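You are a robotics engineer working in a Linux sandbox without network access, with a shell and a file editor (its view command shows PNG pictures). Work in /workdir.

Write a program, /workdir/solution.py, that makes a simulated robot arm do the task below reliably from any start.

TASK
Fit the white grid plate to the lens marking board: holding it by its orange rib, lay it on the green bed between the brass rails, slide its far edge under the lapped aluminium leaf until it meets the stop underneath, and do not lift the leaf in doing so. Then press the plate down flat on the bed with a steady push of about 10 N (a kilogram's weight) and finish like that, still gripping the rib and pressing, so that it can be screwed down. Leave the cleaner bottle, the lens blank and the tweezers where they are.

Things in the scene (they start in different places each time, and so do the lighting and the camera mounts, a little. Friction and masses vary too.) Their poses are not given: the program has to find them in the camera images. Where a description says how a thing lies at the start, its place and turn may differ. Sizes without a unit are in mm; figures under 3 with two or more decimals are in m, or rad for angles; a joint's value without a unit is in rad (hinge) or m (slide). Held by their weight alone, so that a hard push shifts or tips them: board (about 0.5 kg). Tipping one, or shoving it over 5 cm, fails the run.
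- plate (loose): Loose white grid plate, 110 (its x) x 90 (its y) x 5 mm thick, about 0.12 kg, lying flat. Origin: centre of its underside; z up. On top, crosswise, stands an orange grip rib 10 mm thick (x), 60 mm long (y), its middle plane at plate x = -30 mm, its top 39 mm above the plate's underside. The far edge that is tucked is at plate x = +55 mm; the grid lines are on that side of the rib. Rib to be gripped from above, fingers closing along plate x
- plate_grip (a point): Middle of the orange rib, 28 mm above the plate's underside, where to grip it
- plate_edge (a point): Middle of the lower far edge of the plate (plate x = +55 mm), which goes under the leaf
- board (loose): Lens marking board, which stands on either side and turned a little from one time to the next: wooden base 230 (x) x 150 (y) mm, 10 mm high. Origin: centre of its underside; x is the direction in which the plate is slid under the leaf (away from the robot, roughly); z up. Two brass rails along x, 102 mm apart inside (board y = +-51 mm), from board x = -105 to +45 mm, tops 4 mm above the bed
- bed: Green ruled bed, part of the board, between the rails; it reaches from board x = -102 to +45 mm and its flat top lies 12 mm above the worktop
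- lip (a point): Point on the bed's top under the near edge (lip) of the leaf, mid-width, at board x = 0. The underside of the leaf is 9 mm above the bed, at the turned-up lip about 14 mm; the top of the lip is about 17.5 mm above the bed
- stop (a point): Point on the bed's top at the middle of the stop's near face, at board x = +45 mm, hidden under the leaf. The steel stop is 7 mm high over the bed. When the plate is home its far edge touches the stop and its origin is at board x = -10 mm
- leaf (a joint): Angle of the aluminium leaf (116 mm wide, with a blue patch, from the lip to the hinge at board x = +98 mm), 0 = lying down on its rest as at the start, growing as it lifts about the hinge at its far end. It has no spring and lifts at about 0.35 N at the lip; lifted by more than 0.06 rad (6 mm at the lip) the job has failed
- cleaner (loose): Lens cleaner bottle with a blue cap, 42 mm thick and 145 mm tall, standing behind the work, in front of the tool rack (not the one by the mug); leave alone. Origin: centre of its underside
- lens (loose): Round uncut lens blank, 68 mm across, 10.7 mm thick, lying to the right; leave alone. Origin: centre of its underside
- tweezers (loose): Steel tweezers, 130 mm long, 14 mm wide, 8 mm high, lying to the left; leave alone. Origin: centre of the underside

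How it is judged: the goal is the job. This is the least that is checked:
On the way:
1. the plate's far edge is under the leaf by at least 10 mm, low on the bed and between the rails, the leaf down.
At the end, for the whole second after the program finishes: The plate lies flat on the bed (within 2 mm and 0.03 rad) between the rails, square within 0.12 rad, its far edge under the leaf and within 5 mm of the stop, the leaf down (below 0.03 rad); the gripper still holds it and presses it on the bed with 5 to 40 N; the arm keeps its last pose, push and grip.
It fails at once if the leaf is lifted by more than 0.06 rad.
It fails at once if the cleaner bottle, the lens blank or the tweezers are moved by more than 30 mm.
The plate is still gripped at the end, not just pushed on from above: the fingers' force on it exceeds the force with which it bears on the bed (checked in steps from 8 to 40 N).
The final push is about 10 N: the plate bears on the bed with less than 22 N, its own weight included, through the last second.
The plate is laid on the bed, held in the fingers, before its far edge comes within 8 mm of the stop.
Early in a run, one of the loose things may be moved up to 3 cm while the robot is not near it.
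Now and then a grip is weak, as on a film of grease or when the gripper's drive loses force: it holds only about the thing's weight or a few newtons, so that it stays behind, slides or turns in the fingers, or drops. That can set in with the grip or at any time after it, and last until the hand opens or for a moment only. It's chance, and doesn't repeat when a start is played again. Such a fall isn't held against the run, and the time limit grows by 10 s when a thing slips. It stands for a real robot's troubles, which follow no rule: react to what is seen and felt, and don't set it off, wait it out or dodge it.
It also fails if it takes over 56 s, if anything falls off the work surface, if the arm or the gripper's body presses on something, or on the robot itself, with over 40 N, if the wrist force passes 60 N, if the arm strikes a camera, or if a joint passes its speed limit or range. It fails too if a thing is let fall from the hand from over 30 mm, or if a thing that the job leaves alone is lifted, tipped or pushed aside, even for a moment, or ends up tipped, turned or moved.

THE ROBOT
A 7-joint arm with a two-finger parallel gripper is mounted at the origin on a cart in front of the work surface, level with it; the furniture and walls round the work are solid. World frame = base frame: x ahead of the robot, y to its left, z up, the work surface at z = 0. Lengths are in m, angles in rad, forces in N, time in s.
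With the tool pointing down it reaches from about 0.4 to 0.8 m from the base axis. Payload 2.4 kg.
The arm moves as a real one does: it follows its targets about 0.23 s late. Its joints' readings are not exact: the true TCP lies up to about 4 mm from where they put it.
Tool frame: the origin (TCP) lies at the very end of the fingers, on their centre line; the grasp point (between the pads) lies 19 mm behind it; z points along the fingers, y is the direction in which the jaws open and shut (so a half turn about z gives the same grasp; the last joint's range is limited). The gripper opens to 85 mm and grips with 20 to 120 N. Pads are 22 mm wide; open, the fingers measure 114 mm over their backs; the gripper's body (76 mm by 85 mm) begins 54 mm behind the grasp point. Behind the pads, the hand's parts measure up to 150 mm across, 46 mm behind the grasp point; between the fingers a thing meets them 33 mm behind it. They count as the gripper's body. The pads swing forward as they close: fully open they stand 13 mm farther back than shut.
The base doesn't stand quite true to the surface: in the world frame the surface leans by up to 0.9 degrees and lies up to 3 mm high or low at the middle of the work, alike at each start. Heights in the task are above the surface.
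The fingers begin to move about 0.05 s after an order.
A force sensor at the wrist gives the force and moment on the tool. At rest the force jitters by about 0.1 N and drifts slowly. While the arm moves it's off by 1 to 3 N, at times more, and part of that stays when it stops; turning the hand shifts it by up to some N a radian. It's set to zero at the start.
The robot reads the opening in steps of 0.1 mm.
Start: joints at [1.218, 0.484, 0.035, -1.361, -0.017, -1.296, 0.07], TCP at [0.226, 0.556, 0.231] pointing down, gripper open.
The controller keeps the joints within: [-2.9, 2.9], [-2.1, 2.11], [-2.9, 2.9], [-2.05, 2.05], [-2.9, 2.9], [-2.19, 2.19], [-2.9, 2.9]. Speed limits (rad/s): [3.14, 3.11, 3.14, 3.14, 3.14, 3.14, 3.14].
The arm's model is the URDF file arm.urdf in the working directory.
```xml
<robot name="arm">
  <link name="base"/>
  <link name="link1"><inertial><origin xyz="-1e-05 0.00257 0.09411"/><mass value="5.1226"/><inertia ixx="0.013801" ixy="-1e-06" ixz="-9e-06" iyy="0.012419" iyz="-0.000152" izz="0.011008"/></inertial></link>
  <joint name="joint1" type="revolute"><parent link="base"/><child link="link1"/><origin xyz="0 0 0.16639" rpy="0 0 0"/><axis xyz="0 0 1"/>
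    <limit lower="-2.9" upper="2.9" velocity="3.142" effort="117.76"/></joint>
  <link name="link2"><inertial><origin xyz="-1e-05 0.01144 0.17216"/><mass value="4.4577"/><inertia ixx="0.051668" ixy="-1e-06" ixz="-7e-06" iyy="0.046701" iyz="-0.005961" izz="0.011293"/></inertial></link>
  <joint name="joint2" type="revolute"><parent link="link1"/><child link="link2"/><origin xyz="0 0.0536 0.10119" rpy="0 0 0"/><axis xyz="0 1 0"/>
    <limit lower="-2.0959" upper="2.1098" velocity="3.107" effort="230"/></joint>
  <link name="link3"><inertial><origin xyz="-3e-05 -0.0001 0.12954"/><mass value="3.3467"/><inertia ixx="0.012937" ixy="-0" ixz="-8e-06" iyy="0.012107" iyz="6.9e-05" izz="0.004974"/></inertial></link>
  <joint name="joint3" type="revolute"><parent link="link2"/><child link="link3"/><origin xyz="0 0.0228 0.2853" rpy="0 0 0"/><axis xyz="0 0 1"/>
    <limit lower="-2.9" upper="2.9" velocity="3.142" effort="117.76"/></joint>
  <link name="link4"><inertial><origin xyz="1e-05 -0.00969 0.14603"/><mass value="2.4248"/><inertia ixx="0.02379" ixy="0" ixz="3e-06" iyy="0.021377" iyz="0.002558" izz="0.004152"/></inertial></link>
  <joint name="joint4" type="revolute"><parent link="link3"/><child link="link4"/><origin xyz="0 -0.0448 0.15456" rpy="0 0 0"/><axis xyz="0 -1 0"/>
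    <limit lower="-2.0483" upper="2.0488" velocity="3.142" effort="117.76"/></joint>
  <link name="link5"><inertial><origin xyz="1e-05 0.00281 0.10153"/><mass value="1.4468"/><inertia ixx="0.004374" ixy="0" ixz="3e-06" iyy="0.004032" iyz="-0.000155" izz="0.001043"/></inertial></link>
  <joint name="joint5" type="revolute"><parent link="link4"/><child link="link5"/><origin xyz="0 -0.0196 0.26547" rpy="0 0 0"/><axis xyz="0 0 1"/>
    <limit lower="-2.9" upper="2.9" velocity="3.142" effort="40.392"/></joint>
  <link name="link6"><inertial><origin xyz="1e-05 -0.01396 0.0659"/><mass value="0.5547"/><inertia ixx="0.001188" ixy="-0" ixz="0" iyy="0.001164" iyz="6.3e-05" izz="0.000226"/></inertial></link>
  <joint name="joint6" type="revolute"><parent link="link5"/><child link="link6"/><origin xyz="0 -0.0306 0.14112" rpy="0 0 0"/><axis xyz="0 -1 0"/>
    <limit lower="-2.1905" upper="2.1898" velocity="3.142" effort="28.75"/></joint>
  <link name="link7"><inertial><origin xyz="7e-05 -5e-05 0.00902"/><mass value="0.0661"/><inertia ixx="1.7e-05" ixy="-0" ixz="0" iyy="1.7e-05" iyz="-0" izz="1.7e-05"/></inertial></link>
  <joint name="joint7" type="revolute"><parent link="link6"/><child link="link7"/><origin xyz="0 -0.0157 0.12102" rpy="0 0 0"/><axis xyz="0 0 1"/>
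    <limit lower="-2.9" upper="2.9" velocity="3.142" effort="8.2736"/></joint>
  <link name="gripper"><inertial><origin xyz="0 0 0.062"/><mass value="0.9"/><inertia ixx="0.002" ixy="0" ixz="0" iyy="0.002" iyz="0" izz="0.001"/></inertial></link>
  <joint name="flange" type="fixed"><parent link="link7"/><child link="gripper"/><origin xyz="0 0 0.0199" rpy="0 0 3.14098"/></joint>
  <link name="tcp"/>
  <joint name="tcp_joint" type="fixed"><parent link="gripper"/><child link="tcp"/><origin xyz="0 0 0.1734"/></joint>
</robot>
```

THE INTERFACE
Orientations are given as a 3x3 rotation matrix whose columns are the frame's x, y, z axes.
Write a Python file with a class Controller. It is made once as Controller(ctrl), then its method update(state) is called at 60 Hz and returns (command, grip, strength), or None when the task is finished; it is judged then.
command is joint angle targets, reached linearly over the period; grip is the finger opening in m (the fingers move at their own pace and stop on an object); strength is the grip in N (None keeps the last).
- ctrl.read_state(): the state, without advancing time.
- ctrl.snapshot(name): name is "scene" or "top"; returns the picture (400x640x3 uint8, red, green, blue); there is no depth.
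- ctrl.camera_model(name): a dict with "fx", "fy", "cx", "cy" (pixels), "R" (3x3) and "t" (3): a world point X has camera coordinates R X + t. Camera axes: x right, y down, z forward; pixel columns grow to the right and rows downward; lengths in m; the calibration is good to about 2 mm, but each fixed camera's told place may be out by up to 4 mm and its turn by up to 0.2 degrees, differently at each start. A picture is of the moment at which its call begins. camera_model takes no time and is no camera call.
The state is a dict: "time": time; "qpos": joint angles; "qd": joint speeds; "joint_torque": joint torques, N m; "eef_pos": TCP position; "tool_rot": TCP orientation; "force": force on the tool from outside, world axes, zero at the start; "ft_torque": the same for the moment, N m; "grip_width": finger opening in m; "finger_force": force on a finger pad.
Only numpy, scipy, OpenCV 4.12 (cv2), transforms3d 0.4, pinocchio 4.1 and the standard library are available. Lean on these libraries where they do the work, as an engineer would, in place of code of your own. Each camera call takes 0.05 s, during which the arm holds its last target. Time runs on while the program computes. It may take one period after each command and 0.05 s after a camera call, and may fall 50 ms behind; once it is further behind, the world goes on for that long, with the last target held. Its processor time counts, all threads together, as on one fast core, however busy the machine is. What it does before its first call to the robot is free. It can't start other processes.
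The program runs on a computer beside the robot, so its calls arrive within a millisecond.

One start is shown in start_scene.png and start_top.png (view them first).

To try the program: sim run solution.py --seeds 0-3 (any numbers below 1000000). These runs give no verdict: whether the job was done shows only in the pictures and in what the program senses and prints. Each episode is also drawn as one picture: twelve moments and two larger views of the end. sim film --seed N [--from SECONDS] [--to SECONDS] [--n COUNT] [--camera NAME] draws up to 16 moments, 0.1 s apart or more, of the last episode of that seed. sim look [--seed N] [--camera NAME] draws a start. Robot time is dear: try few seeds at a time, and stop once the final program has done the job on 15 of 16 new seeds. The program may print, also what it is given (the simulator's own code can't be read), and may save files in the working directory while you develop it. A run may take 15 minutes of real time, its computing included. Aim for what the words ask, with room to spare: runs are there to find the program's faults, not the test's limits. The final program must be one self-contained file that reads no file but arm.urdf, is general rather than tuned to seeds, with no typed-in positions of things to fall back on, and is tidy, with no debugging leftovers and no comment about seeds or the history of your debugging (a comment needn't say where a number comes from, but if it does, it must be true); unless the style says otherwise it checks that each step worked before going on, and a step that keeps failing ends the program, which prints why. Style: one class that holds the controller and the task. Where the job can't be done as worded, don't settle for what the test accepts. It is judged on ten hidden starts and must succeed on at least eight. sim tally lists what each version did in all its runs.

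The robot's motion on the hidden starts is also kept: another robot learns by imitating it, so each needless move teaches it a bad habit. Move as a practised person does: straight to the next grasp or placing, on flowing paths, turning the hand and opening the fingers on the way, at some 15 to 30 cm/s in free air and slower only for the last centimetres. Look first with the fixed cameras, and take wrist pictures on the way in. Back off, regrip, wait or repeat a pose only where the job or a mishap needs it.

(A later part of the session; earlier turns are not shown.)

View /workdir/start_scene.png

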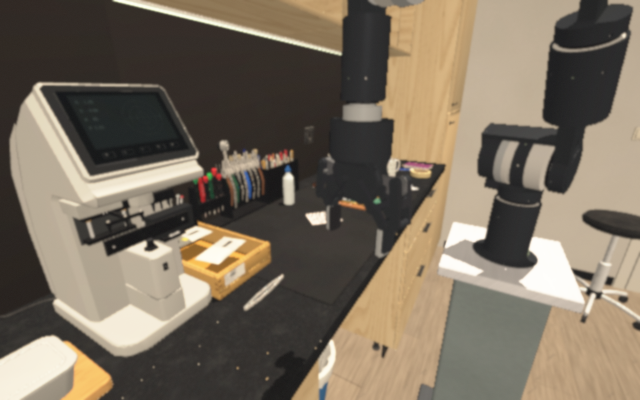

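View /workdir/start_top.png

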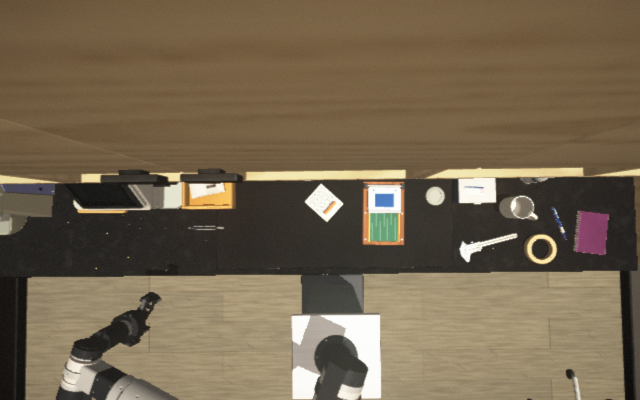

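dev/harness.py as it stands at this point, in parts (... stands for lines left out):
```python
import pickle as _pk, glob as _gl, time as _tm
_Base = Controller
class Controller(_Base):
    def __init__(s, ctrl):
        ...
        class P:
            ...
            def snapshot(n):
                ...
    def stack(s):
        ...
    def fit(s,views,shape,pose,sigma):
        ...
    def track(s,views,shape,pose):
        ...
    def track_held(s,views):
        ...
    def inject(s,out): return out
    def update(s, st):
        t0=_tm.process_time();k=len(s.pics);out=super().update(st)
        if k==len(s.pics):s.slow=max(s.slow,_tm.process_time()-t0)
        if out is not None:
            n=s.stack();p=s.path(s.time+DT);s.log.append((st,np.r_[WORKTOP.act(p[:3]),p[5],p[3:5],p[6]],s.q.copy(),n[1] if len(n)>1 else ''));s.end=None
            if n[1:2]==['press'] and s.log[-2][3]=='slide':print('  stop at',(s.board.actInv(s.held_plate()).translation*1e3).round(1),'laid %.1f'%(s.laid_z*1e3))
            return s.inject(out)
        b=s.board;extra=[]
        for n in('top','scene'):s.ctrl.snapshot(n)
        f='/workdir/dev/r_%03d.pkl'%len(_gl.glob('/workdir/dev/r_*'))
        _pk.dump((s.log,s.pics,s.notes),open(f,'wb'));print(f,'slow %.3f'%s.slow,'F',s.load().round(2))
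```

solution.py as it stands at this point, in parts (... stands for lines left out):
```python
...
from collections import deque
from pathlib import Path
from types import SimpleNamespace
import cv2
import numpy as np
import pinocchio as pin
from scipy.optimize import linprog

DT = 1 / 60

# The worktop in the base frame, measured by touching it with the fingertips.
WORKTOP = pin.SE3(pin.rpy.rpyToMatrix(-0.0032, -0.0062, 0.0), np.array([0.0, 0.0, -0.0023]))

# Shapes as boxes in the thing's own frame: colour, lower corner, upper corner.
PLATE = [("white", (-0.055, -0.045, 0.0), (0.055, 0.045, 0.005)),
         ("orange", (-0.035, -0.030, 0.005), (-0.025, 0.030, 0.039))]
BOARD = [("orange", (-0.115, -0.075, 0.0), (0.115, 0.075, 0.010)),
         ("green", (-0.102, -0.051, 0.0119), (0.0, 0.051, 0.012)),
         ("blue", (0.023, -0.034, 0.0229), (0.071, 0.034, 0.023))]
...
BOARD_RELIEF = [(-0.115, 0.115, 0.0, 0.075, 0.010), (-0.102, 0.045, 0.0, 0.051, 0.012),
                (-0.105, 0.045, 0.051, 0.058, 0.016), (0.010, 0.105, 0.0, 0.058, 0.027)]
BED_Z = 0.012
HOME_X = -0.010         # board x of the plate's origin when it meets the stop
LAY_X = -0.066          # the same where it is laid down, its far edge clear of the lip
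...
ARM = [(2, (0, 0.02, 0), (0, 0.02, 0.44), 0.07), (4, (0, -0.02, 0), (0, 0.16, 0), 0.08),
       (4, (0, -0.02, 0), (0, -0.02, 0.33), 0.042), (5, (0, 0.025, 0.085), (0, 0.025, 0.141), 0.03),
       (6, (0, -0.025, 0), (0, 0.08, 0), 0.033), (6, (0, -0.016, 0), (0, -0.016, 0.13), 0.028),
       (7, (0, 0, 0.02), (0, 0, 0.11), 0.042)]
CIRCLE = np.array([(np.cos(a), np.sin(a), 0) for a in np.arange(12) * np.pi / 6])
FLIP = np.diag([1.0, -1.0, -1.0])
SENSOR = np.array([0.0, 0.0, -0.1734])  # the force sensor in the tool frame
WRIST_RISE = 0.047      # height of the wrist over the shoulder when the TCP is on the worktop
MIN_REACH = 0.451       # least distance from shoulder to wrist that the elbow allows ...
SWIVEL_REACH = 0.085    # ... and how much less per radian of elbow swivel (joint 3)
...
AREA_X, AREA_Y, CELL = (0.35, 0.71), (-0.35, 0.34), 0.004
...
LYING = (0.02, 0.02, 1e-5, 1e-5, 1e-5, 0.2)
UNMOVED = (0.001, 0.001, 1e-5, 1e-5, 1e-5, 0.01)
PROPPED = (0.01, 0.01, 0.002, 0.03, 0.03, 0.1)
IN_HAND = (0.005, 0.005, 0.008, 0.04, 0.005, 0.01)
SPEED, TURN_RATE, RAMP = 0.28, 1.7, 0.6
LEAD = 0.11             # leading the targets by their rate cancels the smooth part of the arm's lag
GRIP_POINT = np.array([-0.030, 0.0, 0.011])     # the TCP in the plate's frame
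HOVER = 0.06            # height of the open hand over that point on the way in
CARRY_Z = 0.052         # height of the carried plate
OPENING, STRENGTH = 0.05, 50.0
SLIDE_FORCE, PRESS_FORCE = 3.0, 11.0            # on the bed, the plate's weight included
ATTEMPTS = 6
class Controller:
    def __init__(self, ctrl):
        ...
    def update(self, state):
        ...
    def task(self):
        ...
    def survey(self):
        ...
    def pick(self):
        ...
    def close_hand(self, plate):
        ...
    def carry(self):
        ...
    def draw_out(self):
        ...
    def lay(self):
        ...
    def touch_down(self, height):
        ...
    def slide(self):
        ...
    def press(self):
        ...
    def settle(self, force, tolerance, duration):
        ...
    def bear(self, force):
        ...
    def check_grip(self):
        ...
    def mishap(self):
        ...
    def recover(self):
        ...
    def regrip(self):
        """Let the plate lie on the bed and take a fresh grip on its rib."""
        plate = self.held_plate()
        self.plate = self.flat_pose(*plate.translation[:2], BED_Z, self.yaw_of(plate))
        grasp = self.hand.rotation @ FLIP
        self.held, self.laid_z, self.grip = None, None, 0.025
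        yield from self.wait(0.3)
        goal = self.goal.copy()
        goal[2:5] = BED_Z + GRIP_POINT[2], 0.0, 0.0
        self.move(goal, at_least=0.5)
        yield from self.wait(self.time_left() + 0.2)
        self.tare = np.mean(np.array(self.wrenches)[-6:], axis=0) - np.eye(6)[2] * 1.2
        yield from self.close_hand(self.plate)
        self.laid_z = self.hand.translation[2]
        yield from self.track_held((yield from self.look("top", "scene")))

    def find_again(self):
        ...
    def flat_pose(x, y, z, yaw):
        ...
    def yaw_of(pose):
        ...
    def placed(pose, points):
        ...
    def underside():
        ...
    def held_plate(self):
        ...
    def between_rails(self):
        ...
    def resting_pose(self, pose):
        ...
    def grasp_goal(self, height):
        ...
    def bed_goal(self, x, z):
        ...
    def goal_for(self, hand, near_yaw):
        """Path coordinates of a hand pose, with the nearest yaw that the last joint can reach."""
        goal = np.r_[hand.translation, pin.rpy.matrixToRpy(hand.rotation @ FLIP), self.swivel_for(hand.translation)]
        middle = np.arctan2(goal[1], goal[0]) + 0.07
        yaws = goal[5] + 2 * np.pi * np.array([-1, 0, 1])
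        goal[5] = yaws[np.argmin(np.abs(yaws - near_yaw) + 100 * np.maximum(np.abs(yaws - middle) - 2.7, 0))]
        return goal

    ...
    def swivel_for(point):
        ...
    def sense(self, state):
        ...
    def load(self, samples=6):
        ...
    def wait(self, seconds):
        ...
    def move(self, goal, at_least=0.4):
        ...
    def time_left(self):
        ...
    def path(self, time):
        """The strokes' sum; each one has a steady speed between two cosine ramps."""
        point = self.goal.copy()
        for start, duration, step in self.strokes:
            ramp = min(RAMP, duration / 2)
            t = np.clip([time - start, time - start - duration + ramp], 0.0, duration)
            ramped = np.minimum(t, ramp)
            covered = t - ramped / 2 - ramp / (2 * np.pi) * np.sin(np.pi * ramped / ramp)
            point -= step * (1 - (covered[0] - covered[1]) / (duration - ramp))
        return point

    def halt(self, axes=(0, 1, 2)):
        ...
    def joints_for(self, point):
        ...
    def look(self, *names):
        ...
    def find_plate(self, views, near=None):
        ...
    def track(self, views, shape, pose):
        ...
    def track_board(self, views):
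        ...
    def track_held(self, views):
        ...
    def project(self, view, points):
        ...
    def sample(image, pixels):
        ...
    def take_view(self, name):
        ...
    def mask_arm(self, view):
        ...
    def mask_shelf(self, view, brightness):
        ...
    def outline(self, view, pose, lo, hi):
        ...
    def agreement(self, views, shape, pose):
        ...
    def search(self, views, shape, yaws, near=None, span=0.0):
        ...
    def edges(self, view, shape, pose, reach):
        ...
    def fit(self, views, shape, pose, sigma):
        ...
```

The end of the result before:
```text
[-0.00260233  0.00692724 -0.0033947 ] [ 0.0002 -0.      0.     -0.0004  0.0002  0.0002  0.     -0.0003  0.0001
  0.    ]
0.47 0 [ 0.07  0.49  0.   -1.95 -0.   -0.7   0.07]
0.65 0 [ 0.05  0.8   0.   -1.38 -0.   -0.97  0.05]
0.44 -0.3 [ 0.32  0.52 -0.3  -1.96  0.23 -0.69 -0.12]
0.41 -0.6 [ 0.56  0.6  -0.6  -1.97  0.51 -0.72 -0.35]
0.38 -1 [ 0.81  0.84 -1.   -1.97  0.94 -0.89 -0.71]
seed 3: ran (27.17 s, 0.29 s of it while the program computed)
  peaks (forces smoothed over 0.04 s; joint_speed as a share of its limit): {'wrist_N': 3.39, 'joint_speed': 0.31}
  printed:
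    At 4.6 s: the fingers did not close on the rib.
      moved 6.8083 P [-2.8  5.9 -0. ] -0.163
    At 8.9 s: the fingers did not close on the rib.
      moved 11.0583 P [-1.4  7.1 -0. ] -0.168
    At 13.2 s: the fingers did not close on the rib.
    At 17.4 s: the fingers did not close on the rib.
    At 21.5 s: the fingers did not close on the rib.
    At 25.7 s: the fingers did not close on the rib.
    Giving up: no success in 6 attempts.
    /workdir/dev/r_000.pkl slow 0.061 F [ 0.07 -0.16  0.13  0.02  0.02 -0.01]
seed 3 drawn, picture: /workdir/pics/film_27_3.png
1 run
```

```bash
cd /workdir; cat > dev/show.py <<'E'
import sys;sys.path.insert(0,'.');sys.path.insert(0,'dev')
import pickle,numpy as np,cv2,pinocchio as pin
import solution as S
class Fake:
    def __init__(s,st,m,im):s.st,s.m,s.im=st,m,im
    def read_state(s):return s.st
    def camera_model(s,n):return s.m
    def snapshot(s,n):return s.im
def mk(c,pic):
    n,st,m,im=pic;c.ctrl=Fake(st,m,im);c.sense(st);return c.take_view(n)
def tile(c,v,img,things,centre,k=5,w=40):
    u=c.project(v,centre)[0].round().astype(int);x0,y0=u[0]-w,u[1]-w
    im=img.copy();im[v.seen==0]=im[v.seen==0]//2+np.array([40,0,40],'u1')
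    im=cv2.resize(im[y0:y0+2*w,x0:x0+2*w],None,fx=k,fy=k,interpolation=cv2.INTER_CUBIC)
    for sh,p in things:
        for _,lo,hi in sh:
            px=c.outline(v,p,lo,hi)[1]
            cv2.polylines(im,[(((px-(x0,y0)+.5)*k-.5)*16).astype('i4')],True,(255,0,0),1,cv2.LINE_AA,4)
    return im
def tiles(f,last=None):
    log,pics,notes=pickle.load(open(f,'rb'));c=S.Controller(Fake(pics[0][1],0,0));T=[];mk(c,pics[0])
    ks=sorted({n['k'] for n in notes})
    for k in ks:
        N=[n for n in notes if n['k']==k];c.scene_shift=N[-1]['shift']
        for pic in pics[k-2:k]:
            v=mk(c,pic);th=[((S.PLATE if n['shape']=='P' else S.BOARD),(v.hand*pin.SE3(n['pose']) if n['held'] else pin.SE3(n['pose']))) for n in N]
            P=[p for s,p in th if s is S.PLATE] or [th[0][1]]
            t=tile(c,v,pic[3],th,P[-1].translation,4);cv2.putText(t,'%s %.1f'%(f[-7:-4],pic[1]['time']),(2,14),0,.5,(0,255,255));T.append(t)
    for pic in pics[-2:]:
        v=mk(c,pic);v.seen[:]=1;T.append(tile(c,v,pic[3],[],v.hand.translation+[.03,0,0],4))
    return T[-last:] if last else T
if __name__=='__main__':
    fs=[a for a in sys.argv[1:] if a.endswith('pkl')];last=int(sys.argv[-1]) if sys.argv[-1].isdigit() else None
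    T=sum([tiles(f,last) for f in fs],[])[:36]
    while len(T)%6:T.append(T[0]*0)
    cv2.imwrite('dev/o1.png',np.vstack([np.hstack(T[i:i+6]) for i in range(0,len(T),6)])[...,::-1])
E
python dev/show.py dev/r_000.pkl; python dev/plot.py dev/r_000.pkl 0 10
```

View /workdir/dev/o1.png

View /workdir/dev/o.png

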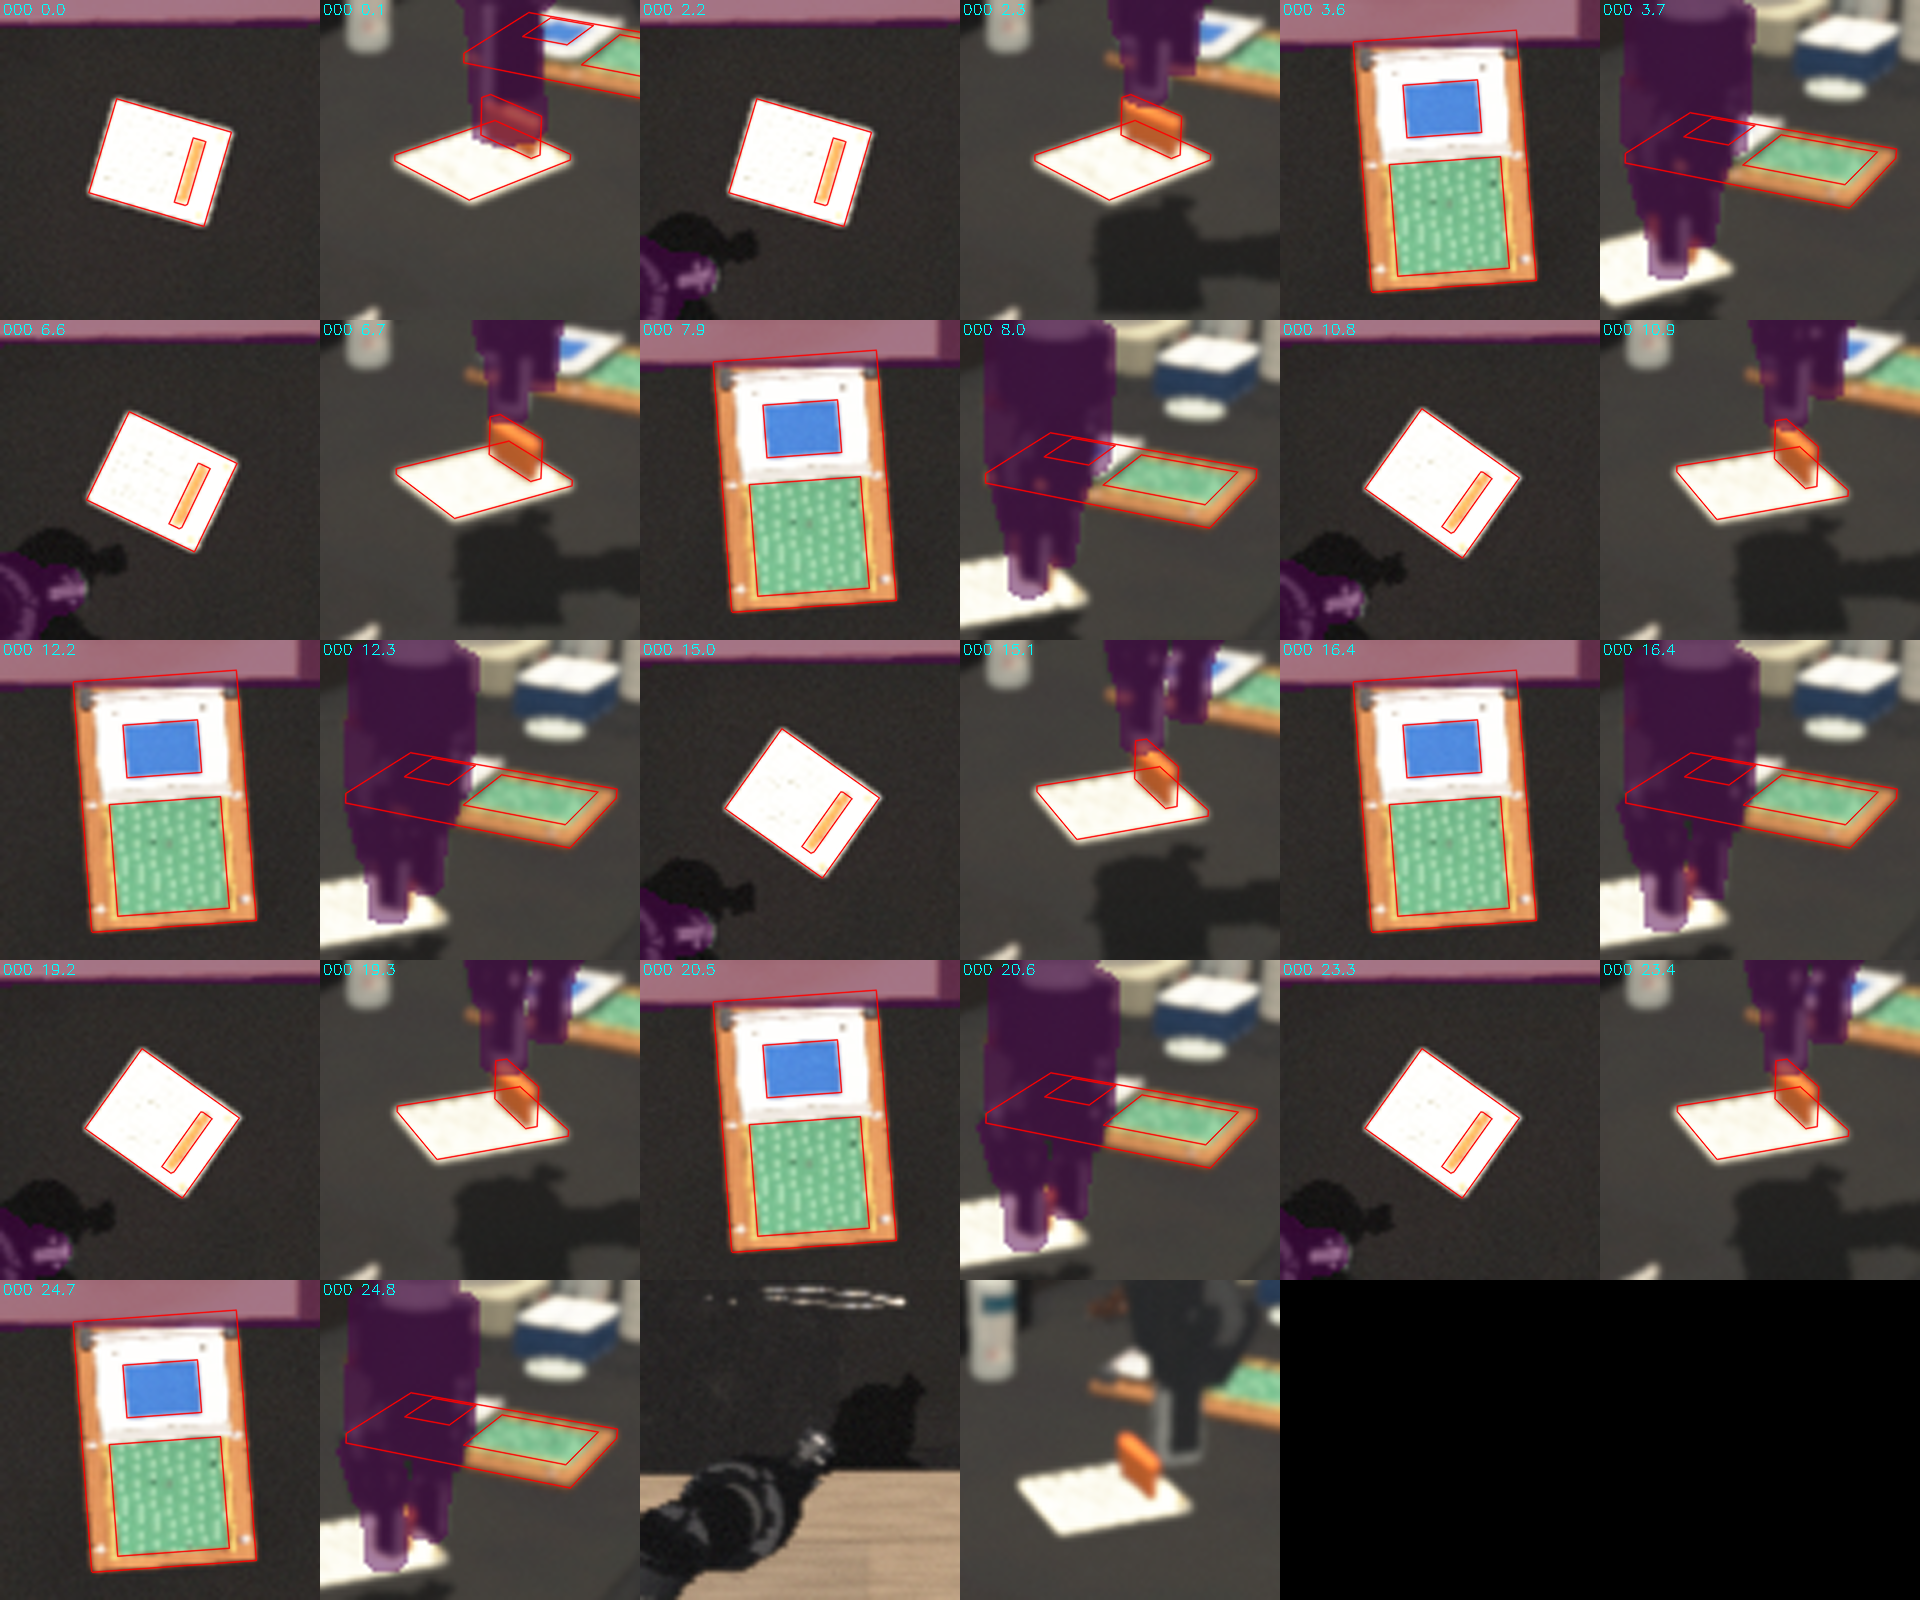

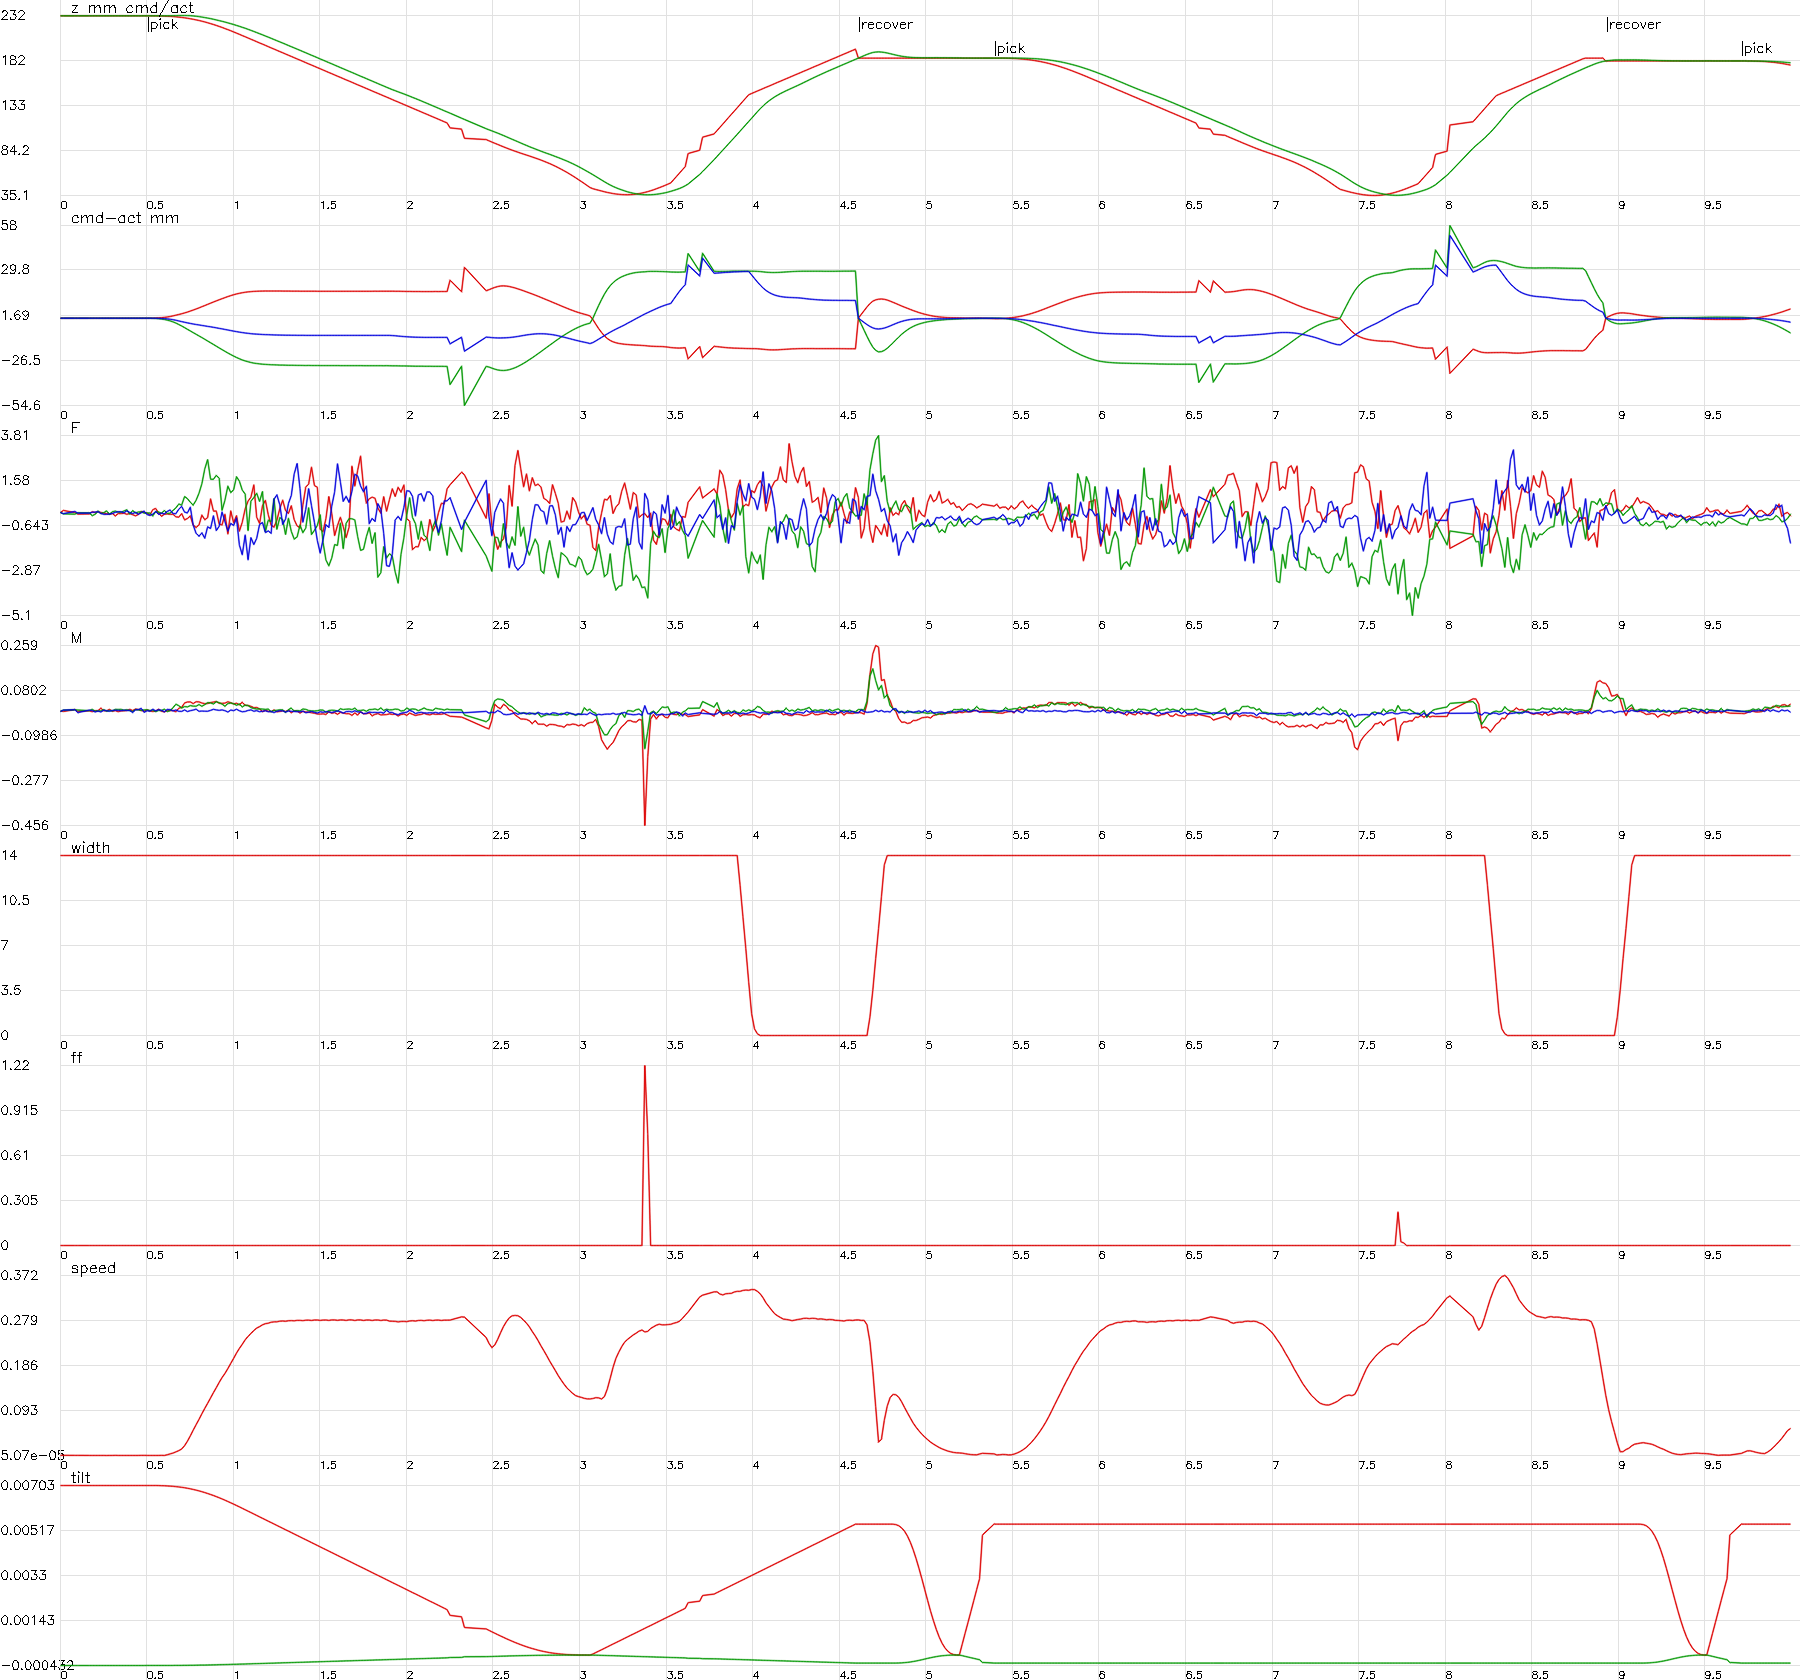

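```bash
cd /workdir; python - <<'E'
s=open('solution.py').read()
s=s.replace("t = np.clip([time - start, time - start - duration + ramp], 0.0, duration)","t = np.maximum(min(time - start, duration) - np.array([0.0, duration - ramp]), 0.0)")
s=s.replace("(-0.0032, -0.0062, 0.0), np.array([0.0, 0.0, -0.0023])","(-0.0034, -0.0069, 0.0), np.array([0.0, 0.0, -0.0026])")
s=s.replace("goal[0]) + 0.07","goal[0]) + 0.07 + 0.75 * goal[6]")
s=s.replace("        grasp = self.hand.rotation @ FLIP\n","")
open('solution.py','w').write(s)
s=open('dev/harness.py').read()
s=s.replace("if k==len(s.pics):s.slow=max(s.slow,_tm.process_time()-t0)","dt=_tm.process_time()-t0\n        if dt>.025+.03*(k!=len(s.pics)):print('  slow',round(st['time'],2),round(dt,3),s.stack()[-1:])")
open('dev/harness.py','w').write(s)
E
dev/go 3; python dev/show.py dev/r_001.pkl; python dev/plot.py dev/r_001.pkl
```

View /workdir/dev/o1.png

View /workdir/dev/o.png

```text
seed 3: ran (59.54 s, 0.31 s of it while the program computed)
  peaks (forces smoothed over 0.04 s; joint_speed as a share of its limit): {'wrist_N': 10.99, 'joint_speed': 0.25}
  printed:
      slow 0.02 0.066 ['look']
      slow 3.62 0.112 ['look']
      slow 3.76 0.162 ['look']
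      slow 3.84 0.052 ['search']
      slow 3.86 0.043 ['fit']
    At 4.5 s: the plate has left the fingers.
      slow 7.03 0.054 ['search']
      slow 7.04 0.043 ['fit']
      slow 9.53 0.049 ['search']
      slow 9.54 0.043 ['fit']
      slow 10.82 0.058 ['search']
      slow 10.84 0.042 ['fit']
      held 10.9 [ -3.8  -2.6  -2.9 -28.5   0.   -3.4] [ 0.6  0.5  1.3 18.6]
      slow 11.47 0.052 ['search']
      slow 11.49 0.041 ['fit']
      held 11.5 [  1.1  -3.6  -6.8 -31.3  -0.1   0.3] [ 1.   0.7  2.5 34.6]
    At 18.9 s: the plate did not slide home to the stop.
      slow 20.09 0.049 ['search']
      slow 20.11 0.041 ['fit']
      moved 20.1583 B [8.2 0.  0. ] 0.006
      slow 20.41 0.051 ['search']
      slow 20.43 0.041 ['fit']
      held 20.5 [  3.1 -15.7  -7.9 -29.4  -0.1  -2.8] [ 3.4  1.   2.4 33.9]
      slow 22.09 0.056 ['search']
      slow 22.11 0.044 ['fit']
      held 22.2 [ -1.5  15.3  -2.9 -30.8  -0.4   2.1] [ 0.7  0.8  1.7 22.6]
      slow 22.61 0.047 ['search']
      slow 22.62 0.048 ['fit']
      held 22.7 [ -0.2   1.1  -3.1 -21.7  -0.3   0.8] [ 0.6  0.7  2.3 33. ]
    At 28.3 s: the plate did not slide home to the stop.
      slow 29.49 0.047 ['search']
      slow 29.51 0.04 ['fit']
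      moved 29.5583 B [ 7.1  0.3 -0. ] 0.005
      slow 29.81 0.049 ['search']
      slow 29.82 0.04 ['fit']
      held 29.9 [  1.2 -16.   -8.6 -23.2  -0.2  -3.1] [ 3.   1.   2.4 35.1]
      slow 31.48 0.048 ['search']
      slow 31.49 0.043 ['fit']
      held 31.5 [ -0.1  15.   -2.2 -30.   -0.3   2.6] [ 0.6  0.8  1.7 22.3]
      slow 31.99 0.052 ['search']
      slow 32.01 0.043 ['fit']
      held 32.1 [ -0.5   1.2  -4.1 -42.   -0.3  -0.1] [ 0.6  0.7  2.3 30.9]
    At 37.7 s: the plate did not slide home to the stop.
      slow 38.91 0.048 ['search']
      slow 38.92 0.043 ['fit']
      moved 38.975 B [ 6.6  0.2 -0. ] 0.007
      slow 39.23 0.048 ['search']
      slow 39.24 0.043 ['fit']
      held 39.3 [  1.7 -15.5  -8.8 -18.6  -0.   -2.7] [ 2.8  1.   2.5 36.4]
      slow 40.89 0.051 ['search']
      slow 40.91 0.045 ['fit']
      held 41.0 [ -1.6  14.   -3.3 -27.5  -0.2  -0.1] [ 0.6  0.8  1.7 21.9]
      slow 41.42 0.052 ['search']
      slow 41.44 0.044 ['fit']
      held 41.5 [ -0.2   1.1  -5.3 -52.4  -0.3   2.1] [ 0.6  0.8  2.1 28.9]
    At 48.5 s: the plate did not slide home to the stop.
      slow 49.66 0.059 ['search']
      slow 49.67 0.04 ['fit']
      moved 49.725 B [ 7.3  0.4 -0. ] 0.007
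      slow 49.98 0.049 ['search']
      slow 49.99 0.041 ['fit']
      held 50.0 [  2.7 -15.3  -8.4 -26.8  -0.1  -2.4] [ 2.8  1.   2.2 31. ]
      slow 51.64 0.049 ['search']
      slow 51.66 0.044 ['fit']
      held 51.7 [ -2.2  14.4  -2.7 -27.7  -0.3   0.5] [ 0.6  0.8  1.8 22.5]
      slow 52.17 0.05 ['search']
      slow 52.19 0.043 ['fit']
      held 52.2 [ -0.1   1.   -4.1 -47.7  -0.3   0.4] [ 0.6  0.9  2.2 29.9]
    At 57.9 s: the plate did not slide home to the stop.
    Giving up: no success in 6 attempts.
    /workdir/dev/r_001.pkl slow 0.000 F [-1.78 -0.08  2.21 -0.    0.28 -0.  ]
seed 3 drawn, picture: /workdir/pics/film_28_3.png
1 run
```

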